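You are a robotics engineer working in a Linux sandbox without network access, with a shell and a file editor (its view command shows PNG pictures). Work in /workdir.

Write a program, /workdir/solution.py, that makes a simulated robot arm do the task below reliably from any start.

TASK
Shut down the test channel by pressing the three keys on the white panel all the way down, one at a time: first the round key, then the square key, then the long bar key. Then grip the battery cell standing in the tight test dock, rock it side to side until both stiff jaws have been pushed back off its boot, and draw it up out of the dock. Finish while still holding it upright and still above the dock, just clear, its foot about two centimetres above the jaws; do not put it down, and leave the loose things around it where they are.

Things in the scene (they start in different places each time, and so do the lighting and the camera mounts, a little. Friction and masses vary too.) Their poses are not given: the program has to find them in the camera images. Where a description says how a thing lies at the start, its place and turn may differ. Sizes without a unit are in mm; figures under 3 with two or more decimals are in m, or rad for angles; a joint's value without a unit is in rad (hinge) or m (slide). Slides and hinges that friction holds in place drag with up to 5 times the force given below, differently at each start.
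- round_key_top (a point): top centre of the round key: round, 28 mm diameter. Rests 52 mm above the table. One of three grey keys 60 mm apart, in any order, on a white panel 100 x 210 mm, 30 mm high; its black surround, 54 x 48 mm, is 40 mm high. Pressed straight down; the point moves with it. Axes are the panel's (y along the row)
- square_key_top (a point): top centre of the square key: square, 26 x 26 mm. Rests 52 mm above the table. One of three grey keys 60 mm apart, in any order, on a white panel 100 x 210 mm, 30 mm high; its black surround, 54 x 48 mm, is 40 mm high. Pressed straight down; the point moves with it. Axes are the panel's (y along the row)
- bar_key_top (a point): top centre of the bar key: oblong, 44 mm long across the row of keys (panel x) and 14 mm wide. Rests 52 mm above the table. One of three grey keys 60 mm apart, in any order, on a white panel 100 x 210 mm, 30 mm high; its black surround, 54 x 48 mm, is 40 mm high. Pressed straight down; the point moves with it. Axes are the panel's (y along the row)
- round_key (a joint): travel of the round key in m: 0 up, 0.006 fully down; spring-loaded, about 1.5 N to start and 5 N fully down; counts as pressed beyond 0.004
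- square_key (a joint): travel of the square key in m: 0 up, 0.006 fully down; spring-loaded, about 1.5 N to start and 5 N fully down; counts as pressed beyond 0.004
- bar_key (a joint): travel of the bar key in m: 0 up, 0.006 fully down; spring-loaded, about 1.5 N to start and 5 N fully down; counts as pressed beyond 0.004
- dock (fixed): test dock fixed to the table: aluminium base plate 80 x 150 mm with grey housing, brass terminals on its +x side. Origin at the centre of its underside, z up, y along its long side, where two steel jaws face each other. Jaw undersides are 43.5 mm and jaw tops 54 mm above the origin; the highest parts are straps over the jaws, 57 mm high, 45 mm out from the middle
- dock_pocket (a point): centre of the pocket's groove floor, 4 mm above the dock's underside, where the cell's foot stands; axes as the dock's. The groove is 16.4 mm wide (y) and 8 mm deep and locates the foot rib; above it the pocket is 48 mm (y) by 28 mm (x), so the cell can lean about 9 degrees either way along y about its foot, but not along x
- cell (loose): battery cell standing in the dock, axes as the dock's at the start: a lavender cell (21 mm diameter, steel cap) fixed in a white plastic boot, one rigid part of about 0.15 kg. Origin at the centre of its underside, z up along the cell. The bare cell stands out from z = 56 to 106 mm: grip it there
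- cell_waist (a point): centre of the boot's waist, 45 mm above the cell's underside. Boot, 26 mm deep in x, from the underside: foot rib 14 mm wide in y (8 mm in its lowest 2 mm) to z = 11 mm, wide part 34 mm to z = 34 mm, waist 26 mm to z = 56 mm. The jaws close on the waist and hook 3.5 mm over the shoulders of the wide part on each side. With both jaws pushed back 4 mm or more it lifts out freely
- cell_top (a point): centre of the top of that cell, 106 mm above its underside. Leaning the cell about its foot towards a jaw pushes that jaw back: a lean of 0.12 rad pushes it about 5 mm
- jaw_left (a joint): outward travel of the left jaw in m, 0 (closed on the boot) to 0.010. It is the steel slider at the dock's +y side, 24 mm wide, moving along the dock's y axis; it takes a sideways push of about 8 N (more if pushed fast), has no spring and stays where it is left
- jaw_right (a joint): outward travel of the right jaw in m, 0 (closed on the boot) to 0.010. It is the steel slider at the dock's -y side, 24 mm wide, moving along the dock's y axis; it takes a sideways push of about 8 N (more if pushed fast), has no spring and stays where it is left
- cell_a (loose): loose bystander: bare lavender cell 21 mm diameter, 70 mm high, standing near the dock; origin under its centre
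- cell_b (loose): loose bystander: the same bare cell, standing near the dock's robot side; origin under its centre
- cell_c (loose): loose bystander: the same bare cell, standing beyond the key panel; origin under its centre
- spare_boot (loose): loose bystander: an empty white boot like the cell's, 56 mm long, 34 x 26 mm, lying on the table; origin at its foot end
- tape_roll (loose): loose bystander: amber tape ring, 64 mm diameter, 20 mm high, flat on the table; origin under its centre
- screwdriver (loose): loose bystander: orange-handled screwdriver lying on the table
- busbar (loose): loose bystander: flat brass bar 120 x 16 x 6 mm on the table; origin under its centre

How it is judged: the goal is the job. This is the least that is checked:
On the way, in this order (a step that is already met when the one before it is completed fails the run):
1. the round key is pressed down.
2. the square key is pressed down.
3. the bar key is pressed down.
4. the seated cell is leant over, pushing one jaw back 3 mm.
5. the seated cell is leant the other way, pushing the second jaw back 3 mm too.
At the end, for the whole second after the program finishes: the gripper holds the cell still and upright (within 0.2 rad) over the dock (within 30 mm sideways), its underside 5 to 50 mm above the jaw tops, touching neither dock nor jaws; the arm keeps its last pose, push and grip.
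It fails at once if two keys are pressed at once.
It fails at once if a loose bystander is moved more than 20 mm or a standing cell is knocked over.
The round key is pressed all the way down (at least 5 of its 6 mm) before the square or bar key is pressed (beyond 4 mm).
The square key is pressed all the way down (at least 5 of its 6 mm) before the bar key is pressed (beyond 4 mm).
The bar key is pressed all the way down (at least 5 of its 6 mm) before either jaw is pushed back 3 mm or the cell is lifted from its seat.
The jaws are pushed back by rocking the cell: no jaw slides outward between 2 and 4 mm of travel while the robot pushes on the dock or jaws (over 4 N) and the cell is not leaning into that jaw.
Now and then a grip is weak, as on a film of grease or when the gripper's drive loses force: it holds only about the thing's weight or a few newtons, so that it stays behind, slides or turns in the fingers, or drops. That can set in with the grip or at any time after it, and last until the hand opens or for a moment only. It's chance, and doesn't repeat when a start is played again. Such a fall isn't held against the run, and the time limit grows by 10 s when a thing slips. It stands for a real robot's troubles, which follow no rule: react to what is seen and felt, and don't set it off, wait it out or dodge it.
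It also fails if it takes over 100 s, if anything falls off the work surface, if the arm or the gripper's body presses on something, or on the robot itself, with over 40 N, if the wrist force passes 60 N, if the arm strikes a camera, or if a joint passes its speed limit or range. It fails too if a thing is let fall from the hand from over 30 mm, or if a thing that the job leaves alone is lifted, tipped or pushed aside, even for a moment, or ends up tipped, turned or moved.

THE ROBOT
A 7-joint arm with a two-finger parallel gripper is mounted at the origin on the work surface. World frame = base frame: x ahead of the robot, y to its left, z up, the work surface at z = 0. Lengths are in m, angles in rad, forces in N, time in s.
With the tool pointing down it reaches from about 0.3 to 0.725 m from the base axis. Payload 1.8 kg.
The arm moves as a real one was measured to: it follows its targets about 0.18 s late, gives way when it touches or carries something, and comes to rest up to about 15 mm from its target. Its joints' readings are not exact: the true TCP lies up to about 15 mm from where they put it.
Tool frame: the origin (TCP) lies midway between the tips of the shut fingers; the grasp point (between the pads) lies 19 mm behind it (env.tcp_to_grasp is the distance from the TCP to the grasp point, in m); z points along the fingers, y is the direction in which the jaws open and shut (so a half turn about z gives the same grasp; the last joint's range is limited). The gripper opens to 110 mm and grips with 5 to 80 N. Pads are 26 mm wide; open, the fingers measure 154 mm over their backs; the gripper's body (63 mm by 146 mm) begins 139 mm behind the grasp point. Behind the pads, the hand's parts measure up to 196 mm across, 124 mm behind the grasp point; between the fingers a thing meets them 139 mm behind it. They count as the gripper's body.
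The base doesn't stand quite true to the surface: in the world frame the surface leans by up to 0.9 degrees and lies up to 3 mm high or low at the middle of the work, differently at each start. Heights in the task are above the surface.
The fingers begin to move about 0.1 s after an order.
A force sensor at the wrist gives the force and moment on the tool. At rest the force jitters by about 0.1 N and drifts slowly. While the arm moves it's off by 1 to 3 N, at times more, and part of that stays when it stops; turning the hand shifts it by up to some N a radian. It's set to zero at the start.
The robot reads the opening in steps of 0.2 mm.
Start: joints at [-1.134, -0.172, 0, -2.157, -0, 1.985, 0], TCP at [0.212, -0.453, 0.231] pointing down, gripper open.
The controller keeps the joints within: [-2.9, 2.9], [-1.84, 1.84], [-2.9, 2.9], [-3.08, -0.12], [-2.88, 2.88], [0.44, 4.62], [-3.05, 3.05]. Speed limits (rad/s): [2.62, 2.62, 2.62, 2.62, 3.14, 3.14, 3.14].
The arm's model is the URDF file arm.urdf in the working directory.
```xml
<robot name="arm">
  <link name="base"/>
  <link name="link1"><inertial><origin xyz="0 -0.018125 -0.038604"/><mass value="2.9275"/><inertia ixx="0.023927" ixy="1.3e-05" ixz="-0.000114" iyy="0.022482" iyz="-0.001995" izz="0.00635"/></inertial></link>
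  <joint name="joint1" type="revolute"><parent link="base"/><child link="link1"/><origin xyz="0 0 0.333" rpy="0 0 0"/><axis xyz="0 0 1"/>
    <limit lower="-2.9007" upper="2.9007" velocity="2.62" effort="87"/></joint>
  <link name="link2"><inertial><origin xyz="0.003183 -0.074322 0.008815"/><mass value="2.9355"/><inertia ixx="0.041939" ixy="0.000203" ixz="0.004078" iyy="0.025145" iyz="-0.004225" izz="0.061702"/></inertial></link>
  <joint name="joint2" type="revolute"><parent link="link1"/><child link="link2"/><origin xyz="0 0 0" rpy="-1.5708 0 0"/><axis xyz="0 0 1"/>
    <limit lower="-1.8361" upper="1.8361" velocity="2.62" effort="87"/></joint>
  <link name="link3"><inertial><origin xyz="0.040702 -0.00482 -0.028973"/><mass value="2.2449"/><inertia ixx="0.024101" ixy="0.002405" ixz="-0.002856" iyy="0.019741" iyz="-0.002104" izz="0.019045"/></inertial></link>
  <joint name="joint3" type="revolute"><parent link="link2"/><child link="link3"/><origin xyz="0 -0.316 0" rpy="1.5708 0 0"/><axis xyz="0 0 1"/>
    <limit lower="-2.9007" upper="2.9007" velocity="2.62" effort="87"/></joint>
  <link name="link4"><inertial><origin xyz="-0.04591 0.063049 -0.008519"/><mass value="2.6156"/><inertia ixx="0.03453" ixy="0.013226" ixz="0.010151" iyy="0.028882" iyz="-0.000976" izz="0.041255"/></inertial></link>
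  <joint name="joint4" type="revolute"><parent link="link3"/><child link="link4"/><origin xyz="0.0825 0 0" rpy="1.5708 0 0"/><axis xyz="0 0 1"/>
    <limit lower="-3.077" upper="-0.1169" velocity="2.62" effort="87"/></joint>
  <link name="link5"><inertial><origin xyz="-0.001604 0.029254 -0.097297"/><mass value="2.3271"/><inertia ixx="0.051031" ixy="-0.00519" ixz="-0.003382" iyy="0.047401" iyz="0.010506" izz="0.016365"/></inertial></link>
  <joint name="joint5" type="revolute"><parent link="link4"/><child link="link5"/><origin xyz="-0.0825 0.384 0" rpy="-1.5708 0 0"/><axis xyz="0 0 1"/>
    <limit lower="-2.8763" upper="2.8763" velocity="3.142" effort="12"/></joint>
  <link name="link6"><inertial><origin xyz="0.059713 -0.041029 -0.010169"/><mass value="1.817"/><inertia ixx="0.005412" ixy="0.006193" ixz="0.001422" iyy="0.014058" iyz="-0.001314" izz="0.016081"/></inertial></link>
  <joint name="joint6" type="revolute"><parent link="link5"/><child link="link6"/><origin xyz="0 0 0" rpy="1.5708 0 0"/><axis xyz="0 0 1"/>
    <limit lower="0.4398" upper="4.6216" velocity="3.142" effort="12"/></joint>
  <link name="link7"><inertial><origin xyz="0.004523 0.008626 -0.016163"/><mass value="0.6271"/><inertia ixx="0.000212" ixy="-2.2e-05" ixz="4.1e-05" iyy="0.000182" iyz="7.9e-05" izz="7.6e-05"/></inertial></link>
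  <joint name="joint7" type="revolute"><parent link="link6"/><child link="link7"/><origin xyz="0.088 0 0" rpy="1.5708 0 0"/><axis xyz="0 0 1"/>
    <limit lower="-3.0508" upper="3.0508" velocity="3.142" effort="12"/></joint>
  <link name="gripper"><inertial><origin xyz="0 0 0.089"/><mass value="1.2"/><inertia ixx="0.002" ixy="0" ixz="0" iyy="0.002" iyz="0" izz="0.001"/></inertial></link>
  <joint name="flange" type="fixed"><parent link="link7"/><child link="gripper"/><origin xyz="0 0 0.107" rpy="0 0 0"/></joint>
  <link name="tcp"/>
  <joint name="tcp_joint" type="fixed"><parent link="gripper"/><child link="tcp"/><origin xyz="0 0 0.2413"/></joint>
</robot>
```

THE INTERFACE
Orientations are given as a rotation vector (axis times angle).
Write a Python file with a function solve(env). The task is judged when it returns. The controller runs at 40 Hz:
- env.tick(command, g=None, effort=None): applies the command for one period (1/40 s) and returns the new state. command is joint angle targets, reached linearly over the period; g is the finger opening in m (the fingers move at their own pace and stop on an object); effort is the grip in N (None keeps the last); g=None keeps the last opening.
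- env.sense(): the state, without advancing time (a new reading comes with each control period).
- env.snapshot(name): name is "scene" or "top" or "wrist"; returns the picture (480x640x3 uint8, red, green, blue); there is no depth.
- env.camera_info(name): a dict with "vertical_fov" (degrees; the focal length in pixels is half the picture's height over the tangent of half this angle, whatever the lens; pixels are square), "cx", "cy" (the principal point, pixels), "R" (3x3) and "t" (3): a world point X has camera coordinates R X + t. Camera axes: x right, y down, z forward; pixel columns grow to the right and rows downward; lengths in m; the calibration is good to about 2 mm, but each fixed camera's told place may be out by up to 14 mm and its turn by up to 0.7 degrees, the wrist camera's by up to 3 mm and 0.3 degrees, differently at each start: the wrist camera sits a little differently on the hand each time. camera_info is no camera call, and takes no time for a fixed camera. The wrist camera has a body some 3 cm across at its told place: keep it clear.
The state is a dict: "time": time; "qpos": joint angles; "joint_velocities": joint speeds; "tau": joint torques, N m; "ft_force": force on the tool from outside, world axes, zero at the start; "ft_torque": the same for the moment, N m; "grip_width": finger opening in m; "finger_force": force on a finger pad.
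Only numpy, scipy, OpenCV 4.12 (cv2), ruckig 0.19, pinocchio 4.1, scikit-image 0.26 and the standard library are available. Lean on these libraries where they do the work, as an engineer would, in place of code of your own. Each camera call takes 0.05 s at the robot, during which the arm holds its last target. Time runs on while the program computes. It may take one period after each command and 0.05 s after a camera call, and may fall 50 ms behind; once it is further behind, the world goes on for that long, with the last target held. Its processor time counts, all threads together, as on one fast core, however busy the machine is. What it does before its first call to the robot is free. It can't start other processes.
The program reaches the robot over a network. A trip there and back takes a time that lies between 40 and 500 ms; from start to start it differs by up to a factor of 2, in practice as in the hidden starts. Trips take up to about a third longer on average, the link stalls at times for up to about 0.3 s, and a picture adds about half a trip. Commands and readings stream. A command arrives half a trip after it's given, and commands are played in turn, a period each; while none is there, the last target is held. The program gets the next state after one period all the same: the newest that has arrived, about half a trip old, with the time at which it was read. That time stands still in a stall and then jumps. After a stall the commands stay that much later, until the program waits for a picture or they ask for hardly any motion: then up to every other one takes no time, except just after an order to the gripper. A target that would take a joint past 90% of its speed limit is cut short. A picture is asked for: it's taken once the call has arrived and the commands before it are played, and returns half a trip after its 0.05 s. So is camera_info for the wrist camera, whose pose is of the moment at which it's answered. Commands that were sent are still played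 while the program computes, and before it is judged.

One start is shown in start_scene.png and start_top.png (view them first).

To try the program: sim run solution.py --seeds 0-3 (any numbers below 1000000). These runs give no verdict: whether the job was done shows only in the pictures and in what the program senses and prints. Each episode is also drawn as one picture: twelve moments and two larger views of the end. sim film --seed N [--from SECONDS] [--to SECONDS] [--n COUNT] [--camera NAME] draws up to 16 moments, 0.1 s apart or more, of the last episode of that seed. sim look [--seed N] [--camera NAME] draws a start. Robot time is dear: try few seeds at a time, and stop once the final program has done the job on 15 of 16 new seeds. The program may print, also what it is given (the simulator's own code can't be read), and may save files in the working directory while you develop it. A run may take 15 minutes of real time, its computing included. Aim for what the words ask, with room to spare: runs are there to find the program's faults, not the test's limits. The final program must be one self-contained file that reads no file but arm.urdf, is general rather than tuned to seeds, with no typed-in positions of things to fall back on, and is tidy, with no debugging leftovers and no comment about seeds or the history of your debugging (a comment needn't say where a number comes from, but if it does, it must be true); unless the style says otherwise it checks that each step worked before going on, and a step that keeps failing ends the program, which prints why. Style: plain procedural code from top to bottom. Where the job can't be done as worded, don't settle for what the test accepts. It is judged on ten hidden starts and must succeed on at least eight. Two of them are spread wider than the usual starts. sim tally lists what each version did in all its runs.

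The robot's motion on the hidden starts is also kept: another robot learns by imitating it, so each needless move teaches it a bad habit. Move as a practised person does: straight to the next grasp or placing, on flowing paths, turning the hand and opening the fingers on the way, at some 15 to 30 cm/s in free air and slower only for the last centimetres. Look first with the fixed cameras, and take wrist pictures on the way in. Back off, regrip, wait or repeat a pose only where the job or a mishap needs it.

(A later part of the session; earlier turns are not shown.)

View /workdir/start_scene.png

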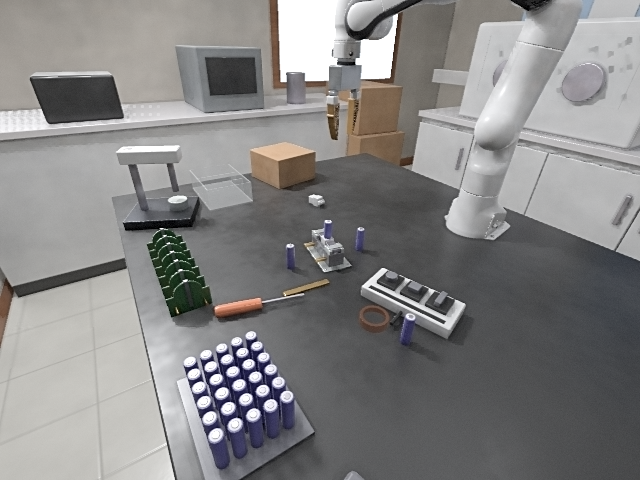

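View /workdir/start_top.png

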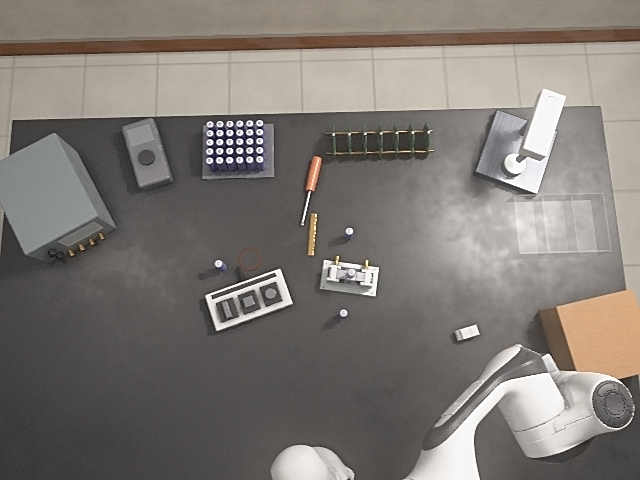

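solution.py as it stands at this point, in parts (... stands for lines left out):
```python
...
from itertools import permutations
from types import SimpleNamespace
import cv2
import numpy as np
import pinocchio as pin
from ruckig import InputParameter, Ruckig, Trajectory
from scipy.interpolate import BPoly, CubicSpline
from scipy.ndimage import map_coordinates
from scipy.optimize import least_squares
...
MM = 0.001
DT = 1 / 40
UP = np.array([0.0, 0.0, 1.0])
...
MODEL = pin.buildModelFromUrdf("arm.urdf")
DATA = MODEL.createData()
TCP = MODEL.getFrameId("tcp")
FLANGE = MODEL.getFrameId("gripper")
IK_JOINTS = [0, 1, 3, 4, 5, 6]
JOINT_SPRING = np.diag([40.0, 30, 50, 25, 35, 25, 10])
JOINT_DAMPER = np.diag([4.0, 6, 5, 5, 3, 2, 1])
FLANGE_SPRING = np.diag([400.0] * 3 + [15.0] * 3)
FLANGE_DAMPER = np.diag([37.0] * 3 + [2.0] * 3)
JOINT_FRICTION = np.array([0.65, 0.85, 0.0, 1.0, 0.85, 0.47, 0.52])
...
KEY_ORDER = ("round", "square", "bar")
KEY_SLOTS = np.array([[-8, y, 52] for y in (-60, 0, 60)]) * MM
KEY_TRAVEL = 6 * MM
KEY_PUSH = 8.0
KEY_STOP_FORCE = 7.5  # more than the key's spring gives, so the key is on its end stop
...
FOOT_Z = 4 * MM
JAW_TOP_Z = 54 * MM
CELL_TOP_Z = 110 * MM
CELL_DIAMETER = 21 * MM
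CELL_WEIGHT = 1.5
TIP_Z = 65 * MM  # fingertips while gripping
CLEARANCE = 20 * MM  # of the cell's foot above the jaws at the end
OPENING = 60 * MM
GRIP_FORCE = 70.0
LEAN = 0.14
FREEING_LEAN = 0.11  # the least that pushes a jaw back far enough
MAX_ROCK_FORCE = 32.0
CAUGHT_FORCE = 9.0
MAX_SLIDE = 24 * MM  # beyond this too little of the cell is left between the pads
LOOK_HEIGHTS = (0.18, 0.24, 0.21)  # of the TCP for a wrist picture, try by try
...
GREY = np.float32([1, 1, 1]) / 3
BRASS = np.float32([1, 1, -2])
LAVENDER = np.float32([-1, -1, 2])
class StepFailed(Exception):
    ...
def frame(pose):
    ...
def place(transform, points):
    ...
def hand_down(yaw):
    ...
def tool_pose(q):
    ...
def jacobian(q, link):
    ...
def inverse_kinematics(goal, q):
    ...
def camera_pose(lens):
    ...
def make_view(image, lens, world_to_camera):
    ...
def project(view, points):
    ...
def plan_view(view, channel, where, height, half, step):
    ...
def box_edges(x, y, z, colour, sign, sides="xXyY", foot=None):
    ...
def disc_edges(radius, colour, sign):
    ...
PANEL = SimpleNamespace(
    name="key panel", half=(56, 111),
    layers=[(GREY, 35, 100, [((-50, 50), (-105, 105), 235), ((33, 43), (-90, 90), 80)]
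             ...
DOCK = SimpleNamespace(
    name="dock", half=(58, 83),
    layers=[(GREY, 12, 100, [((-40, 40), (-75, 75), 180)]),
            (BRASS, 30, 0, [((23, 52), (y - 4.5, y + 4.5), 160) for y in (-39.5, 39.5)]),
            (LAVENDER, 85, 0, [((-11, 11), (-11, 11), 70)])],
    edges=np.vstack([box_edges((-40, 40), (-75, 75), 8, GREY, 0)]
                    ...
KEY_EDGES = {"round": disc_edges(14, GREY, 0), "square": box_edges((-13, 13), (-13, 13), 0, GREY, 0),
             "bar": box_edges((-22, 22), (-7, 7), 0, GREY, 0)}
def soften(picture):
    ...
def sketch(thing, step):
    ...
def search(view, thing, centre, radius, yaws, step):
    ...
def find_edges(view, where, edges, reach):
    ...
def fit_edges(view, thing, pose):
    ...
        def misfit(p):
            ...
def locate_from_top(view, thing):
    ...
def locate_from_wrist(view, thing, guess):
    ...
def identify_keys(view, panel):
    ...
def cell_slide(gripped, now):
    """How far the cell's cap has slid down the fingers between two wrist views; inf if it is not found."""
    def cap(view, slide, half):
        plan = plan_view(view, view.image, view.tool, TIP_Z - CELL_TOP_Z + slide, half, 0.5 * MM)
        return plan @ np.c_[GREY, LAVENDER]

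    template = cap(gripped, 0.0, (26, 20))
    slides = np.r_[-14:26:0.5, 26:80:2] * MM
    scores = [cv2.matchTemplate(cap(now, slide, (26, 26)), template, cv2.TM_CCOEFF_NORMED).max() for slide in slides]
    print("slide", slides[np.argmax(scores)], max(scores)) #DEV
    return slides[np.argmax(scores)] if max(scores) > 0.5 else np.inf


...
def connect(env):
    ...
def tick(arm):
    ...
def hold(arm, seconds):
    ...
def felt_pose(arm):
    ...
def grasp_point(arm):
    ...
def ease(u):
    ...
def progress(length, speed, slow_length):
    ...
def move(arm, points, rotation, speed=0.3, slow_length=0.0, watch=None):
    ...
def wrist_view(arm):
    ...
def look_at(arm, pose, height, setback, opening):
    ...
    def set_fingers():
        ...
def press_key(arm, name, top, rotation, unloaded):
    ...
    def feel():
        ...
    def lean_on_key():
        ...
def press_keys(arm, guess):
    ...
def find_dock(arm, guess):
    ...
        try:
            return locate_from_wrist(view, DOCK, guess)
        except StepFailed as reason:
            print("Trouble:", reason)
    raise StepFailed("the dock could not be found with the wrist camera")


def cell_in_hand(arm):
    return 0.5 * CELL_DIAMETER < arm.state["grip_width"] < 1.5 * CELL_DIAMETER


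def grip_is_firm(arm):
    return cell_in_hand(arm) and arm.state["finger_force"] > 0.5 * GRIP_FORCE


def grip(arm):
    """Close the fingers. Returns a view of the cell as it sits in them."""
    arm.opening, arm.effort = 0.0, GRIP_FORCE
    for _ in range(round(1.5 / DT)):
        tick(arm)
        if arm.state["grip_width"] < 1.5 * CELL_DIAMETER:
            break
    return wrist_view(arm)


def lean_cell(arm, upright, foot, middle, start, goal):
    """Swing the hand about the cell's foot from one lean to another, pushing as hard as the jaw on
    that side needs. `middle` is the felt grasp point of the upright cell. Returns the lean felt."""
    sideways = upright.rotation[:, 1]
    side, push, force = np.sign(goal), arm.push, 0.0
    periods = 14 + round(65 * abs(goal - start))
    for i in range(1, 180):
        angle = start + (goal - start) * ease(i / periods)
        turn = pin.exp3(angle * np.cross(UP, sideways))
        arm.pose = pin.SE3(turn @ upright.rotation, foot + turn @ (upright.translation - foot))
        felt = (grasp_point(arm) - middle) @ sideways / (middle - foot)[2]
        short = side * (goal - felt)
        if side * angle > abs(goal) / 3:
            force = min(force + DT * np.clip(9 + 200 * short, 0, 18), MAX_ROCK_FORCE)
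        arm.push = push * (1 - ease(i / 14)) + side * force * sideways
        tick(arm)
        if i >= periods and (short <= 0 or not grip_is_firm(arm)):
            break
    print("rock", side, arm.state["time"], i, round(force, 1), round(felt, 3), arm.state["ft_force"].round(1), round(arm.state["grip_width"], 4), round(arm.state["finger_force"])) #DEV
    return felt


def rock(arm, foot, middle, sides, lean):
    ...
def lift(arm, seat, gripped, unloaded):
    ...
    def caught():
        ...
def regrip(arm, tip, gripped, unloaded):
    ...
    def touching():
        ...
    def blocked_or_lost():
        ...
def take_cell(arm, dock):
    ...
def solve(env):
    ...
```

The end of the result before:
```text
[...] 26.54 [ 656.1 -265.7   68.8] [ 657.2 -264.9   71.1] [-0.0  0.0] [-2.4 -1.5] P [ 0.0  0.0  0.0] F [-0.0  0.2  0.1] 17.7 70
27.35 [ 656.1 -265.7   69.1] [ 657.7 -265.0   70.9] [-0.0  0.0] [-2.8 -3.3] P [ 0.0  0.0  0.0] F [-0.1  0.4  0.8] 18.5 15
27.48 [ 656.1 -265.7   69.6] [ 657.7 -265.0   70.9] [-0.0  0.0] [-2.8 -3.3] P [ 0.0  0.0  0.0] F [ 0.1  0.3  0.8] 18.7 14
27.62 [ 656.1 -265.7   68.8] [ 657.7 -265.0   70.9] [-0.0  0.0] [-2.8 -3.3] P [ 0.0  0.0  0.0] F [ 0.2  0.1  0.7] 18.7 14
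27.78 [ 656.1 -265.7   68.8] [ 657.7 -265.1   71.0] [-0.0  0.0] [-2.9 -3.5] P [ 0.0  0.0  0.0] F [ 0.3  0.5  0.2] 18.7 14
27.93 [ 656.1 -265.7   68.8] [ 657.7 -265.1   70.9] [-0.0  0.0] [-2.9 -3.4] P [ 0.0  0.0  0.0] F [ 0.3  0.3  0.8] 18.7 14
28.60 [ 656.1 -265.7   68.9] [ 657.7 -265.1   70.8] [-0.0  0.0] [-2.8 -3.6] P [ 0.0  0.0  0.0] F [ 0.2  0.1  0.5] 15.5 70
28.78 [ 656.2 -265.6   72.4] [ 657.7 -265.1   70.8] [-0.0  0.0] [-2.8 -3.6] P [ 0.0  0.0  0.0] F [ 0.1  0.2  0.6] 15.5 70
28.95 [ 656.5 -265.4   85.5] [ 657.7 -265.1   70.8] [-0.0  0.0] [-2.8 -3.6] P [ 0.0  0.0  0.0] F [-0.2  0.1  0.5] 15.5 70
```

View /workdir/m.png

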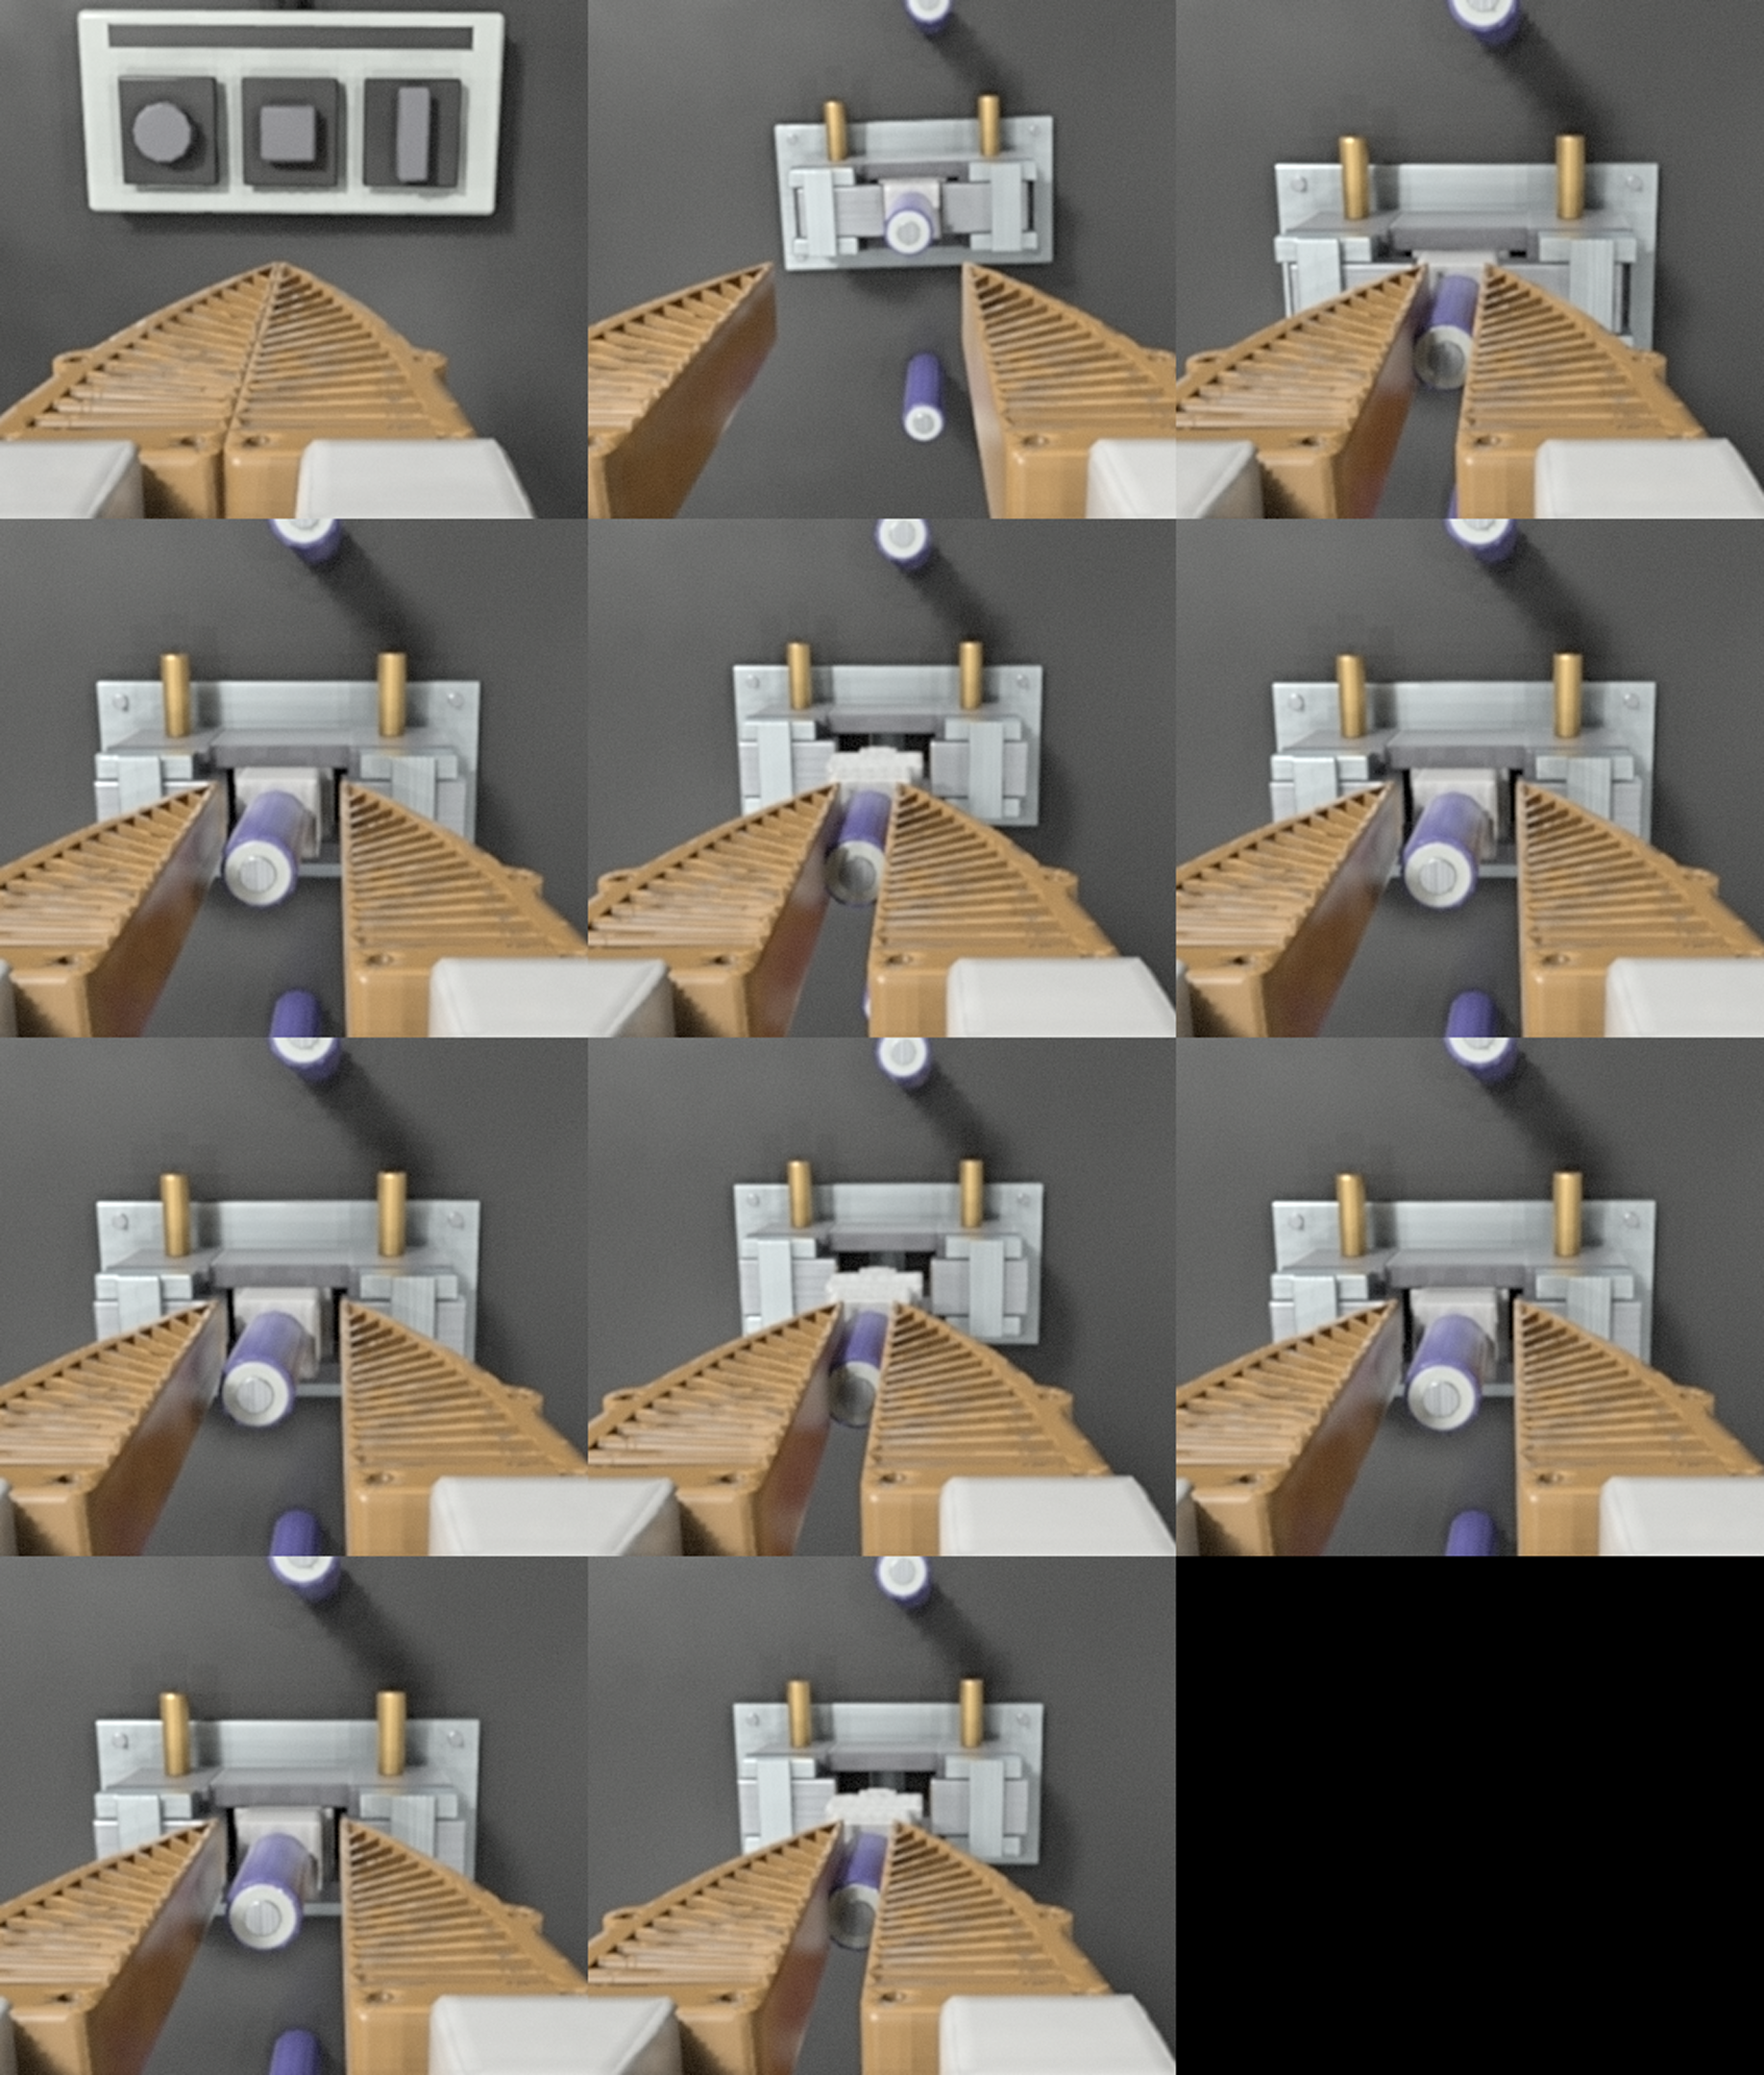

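```bash
cd /workdir; python3 - <<'E'
import pickle,glob
for f in sorted(glob.glob('d/run_*')):
    L,P,C=pickle.load(open(f,'rb'))
    t=[round(s['time'],1) for s in L if s['g']==0 and .012<s['grip_width']<.0205 and 7<s['finger_force']<35 and s['time']>11]
    if t: print(f,sorted(set(t)))
s=open('solution.py').read()
def rep(a,b):
    global s
    assert a in s,a
    s=s.replace(a,b)
rep("np.r_[-14:26:0.5, 26:80:2]","np.r_[-14:26:0.5, 26:46]"); rep("(26, 26))","(26, 24))")
i=s.index("def cell_in_hand"); j=s.index("def lean_cell")
s=s[:i]+'''def cell_in_hand(arm):
    return 0.5 * CELL_DIAMETER < arm.state["grip_width"] < 1.5 * CELL_DIAMETER


def grip_is_firm(arm):
    return (0.5 * CELL_DIAMETER < arm.state["grip_width"] < CELL_DIAMETER
            and arm.state["finger_force"] > 0.5 * GRIP_FORCE)


def work_fingers(arm, opening):
    """Open or close the fingers and wait until they are read to be off the cell or on it."""
    arm.opening, arm.effort = opening, GRIP_FORCE
    for _ in range(round(2.0 / DT)):
        tick(arm)
        if (arm.state["grip_width"] > 1.5 * CELL_DIAMETER) == (opening > 0):
            return
    raise StepFailed("the fingers do not move as ordered")


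def grip(arm):
    """Close the fingers. Returns a view of the cell as it sits in them."""
    work_fingers(arm, 0.0)
    return wrist_view(arm)


'''+s[j:]
i=s.index("def lift("); j=s.index("def solve")
s=s[:i]+'''def lift(arm, gripped, slide, unloaded):
    """Draw the cell up, making up for how far it has slid since the view `gripped` of it seated.
    Returns "held", "caught" (by the jaws) or "slipped"."""
    def caught():
        return arm.state["ft_force"][2] - unloaded < -CAUGHT_FORCE

    arm.load = CELL_WEIGHT
    for _ in range(2):
        goal = gripped.tool.translation + (JAW_TOP_Z + CLEARANCE - FOOT_Z + slide) * UP
        if not move(arm, [goal], arm.pose.rotation, speed=0.1, watch=lambda: caught() or not grip_is_firm(arm)):
            return "caught" if caught() and grip_is_firm(arm) else "slipped"
        before, slide = slide, cell_slide(gripped, wrist_view(arm))
        if caught():
            return "caught"
        if not grip_is_firm(arm) or slide > MAX_SLIDE:
            return "slipped"
        if abs(slide - before) < 1.2 * MM:
            return "held"
    return "slipped"


def regrip(arm, tip, gripped, unloaded):
    """Let the dock carry the cell, open the hand and take a fresh grip. `tip` is the TCP position for
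    gripping the seated cell. Returns the view of the new grip."""
    def touching():
        return arm.state["ft_force"][2] - unloaded > 4.0

    def blocked_or_lost():
        return touching() or not cell_in_hand(arm)

    rotation, perch = arm.pose.rotation, 0.0
    arm.load = 0.0
    while cell_in_hand(arm) and not move(arm, [tip], rotation, speed=0.05, watch=blocked_or_lost):
        view = wrist_view(arm)
        if touching():
            # The cell has come to rest early: it hangs low in the fingers or stands on the pocket's rim.
            height = (view.tool.translation - tip)[2]
            perch = max(0.0, height - cell_slide(gripped, view))
            move(arm, [tip + height * UP], rotation)
            break
    lost = not cell_in_hand(arm)
    work_fingers(arm, OPENING + 20 * MM if lost else 2 * CELL_DIAMETER)
    if not move(arm, [tip + perch * UP], rotation, speed=0.1, watch=touching):
        move(arm, [arm.pose.translation + 50 * MM * UP], rotation)
        raise StepFailed("something is in the way of the open fingers")
    view = grip(arm)
    if lost and not cell_in_hand(arm):
        raise StepFailed("the cell is not standing in the dock")
    return view


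def take_cell(arm, dock):
    """Grip the cell, rock both jaws back and lift it clear, gripping or rocking again as needed."""
    unloaded = arm.state["ft_force"][2]
    rotation, foot, tip = hand_down(dock[3]), dock[:3] + FOOT_Z * UP, dock[:3] + TIP_Z * UP
    move(arm, [tip + 70 * MM * UP, tip + 50 * MM * UP, tip], rotation, speed=0.2, slow_length=10 * MM)
    gripped = grip(arm)
    if not cell_in_hand(arm):
        gripped = regrip(arm, tip, gripped, unloaded)
    middle = grasp_point(arm)
    sides, lean, slide, outcome = [1, -1], LEAN, 0.0, None
    for _ in range(6):
        if outcome == "slipped" or not grip_is_firm(arm):
            slide = cell_slide(gripped, regrip(arm, tip, gripped, unloaded))
            outcome = "slipped" if slide > MAX_SLIDE or not grip_is_firm(arm) else None
        if outcome == "slipped":
            print("Trouble: the fresh grip is poor")
            continue
        if sides:
            sides = rock(arm, foot, middle, sides, lean)
        if sides:
            print("Trouble: the cell did not push a jaw back")
            continue
        outcome = lift(arm, gripped, slide, unloaded)
        if outcome == "held":
            return
        print(f"Trouble: the cell {outcome} on the way up")
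        if outcome == "caught":
            arm.load = 0.0
            move(arm, [tip], rotation, speed=0.1)
            sides, lean = [1, -1], LEAN + 0.015
    raise StepFailed("the cell could not be drawn out of the dock")


'''+s[j:]
open('solution.py','w').write(s)
E
python3 - <<'E'
s=open('/workdir/inj.txt').read()
s=s.replace("if MODE=='weak' and z>F.z0+.03: e=5.","if MODE=='weak' and (z>F.z0+.03 or F.n): e=5.; F.n=1\n        if MODE=='rockweak':\n            F.n+=1\n            if F.n>60: e=8.")
s=s.replace("F.z0+.004<z<F.z0+.055: g=.024; fake=True","F.z0+.004<z<F.z0+.055 and not F.n: g=.024; fake=True\n        if MODE=='behind' and z>F.z0+.055: F.n=1")
open('/workdir/inj.txt','w').write(s)
E
for a in "weak 21" "behind 22" "drop 23" "rockweak 24"; do set -- $a; m=$1; (cat solution.py wrap.txt; echo "MODE='$m'"; cat inj.txt) > inj_$m.py; echo == $m; sim run inj_$m.py --seeds $2 | grep -vE "^1 run|panel|keys \(|round|square|bar |drawn"; done | tee out.txt;  python3 an.py $(grep -o 'run_....' out.txt | cut -c5-)
```

View /workdir/m.png

```text
d/run_5fb6.pk [14.2, 14.3, 14.4, 14.5, 14.6, 14.7]
d/run_e2a3.pk [21.8, 27.3, 27.4, 27.5, 27.6, 27.9, 28.0, 33.3, 33.4, 33.5, 33.6, 34.0]
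== weak
seed 21: ran (28.28 s, 0.64 s of it while the program computed)
  peaks (forces smoothed over 0.04 s; joint_speed as a share of its limit): {'wrist_N': 15.95, 'joint_speed': 0.33}
  printed:
    dock [ 0.5533 -0.0843  0.0061 -0.3665] [ 0.552  -0.0898  0.0059 -0.3719] 0.51 0.88
    rock 1.0 16.7083 55 17.4 0.14 [ 3.9 11.9  1.2] 0.0177 70
    rock -1.0 18.275 63 16.9 -0.14 [ -3.9 -10.8   0.5] 0.0177 70
    rock 0.0 18.8667 23 0.0 -0.166 [-2.9 -6.5  1.3] 0.0177 70
    Trouble: the cell slipped on the way up
    slide 0.0005 0.6925408
    slide -0.008 0.13392344
    Trouble: the fresh grip is poor
    Stopped: the cell is not standing in the dock
    d/run_50e5.pk
== behind
seed 22: ran (27.48 s, 0.62 s of it while the program computed)
  peaks (forces smoothed over 0.04 s; joint_speed as a share of its limit): {'wrist_N': 15.88, 'joint_speed': 0.31}
  printed:
    dock [ 0.6602 -0.2526  0.0024  0.1047] [ 0.6561 -0.2657  0.0039  0.1364] 0.55 0.88
    rock 1.0 16.7667 53 16.5 0.14 [-0.6 11.6  0.5] 0.0177 70
    rock -1.0 18.5 69 18.6 -0.143 [  2.2 -13.    1.6] 0.0177 70
    rock 0.0 19.0167 23 0.0 -0.167 [  2.6 -12.3   0.7] 0.0177 70
    Trouble: the cell slipped on the way up
    slide -0.001 0.9945081
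    slide -0.0005 0.9861316
    Done: the keys are pressed and the cell is held clear of the dock.
    d/run_e2a3.pk
== drop
seed 23: ran (25.37 s, 0.63 s of it while the program computed)
  peaks (forces smoothed over 0.04 s; joint_speed as a share of its limit): {'wrist_N': 13.0, 'joint_speed': 0.35}
  printed:
    dock [ 0.5044 -0.1597  0.0081 -0.3665] [ 0.5029 -0.1631  0.0073 -0.352 ] 0.56 0.87
    rock 1.0 14.925 47 13.8 0.14 [ 3.9 11.2  1.9] 0.0177 70
    rock -1.0 16.3583 57 14.6 -0.141 [-3.7 -9.8  0.5] 0.0177 70
    rock 0.0 16.925 23 0.0 -0.135 [-1.5  1.5  1.5] 0.0177 70
    slide 0.045 0.5509024
    Trouble: the cell slipped on the way up
    slide -0.0025 0.99578583
    slide -0.0025 0.9929004
    Done: the keys are pressed and the cell is held clear of the dock.
    d/run_5103.pk
== rockweak
seed 24: ran (24.08 s, 0.43 s of it while the program computed)
  peaks (forces smoothed over 0.04 s; joint_speed as a share of its limit): {'wrist_N': 14.33, 'joint_speed': 0.28}
  printed:
    dock [ 0.6322 -0.2651  0.008   0.    ] [ 0.6291 -0.277   0.0038  0.0064] 0.53 0.92
    rock 1.0 15.7833 42 13.9 0.125 [0.  6.3 0.4] 0.0194 8
    rock 0.0 16.3583 23 0.0 0.127 [-0.3  0.3  1.4] 0.0194 8
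    Trouble: the cell did not push a jaw back
    slide 0.0 0.99402535
    rock 1.0 18.725 31 9.2 0.14 [ 0.5  1.8 -0.3] 0.0177 70
    rock -1.0 20.2083 61 15.7 -0.141 [ -0.  -12.2   0.9] 0.0177 70
    rock 0.0 20.8 23 0.0 -0.128 [ 0.7 -2.6 -0.1] 0.0177 70
    slide 0.0005 0.94624263
    Done: the keys are pressed and the cell is held clear of the dock.
    d/run_646d.pk
50e5 tips [13.1 -0.2] dock drift [-0.9  1.4 -1.9  0.3] lift [ 0.1 -1.1 -1.3] tip in dock [ 3.2 -1.3 65.7] T 26.4 maxF 17
e2a3 tips [11.3  0.2] dock drift [-0.1  0.4 -1.9 -1.2] lift [-0.5 -0.6 69.1] tip in dock [  1.2   0.4 138.1] T 25.2 maxF 16
5103 tips [11.9 -2.1] dock drift [ 0.1  0.2 -1.4  1.6] lift [ 0.9  0.  67.7] tip in dock [  2.4   0.9 132.8] T 23.4 maxF 14
646d tips [14.1 -2.4] dock drift [-0.4  0.2 -0.9 -0.8] lift [ 0.5  0.3 72.1] tip in dock [  1.9  -1.7 139.2] T 22.0 maxF 15
```

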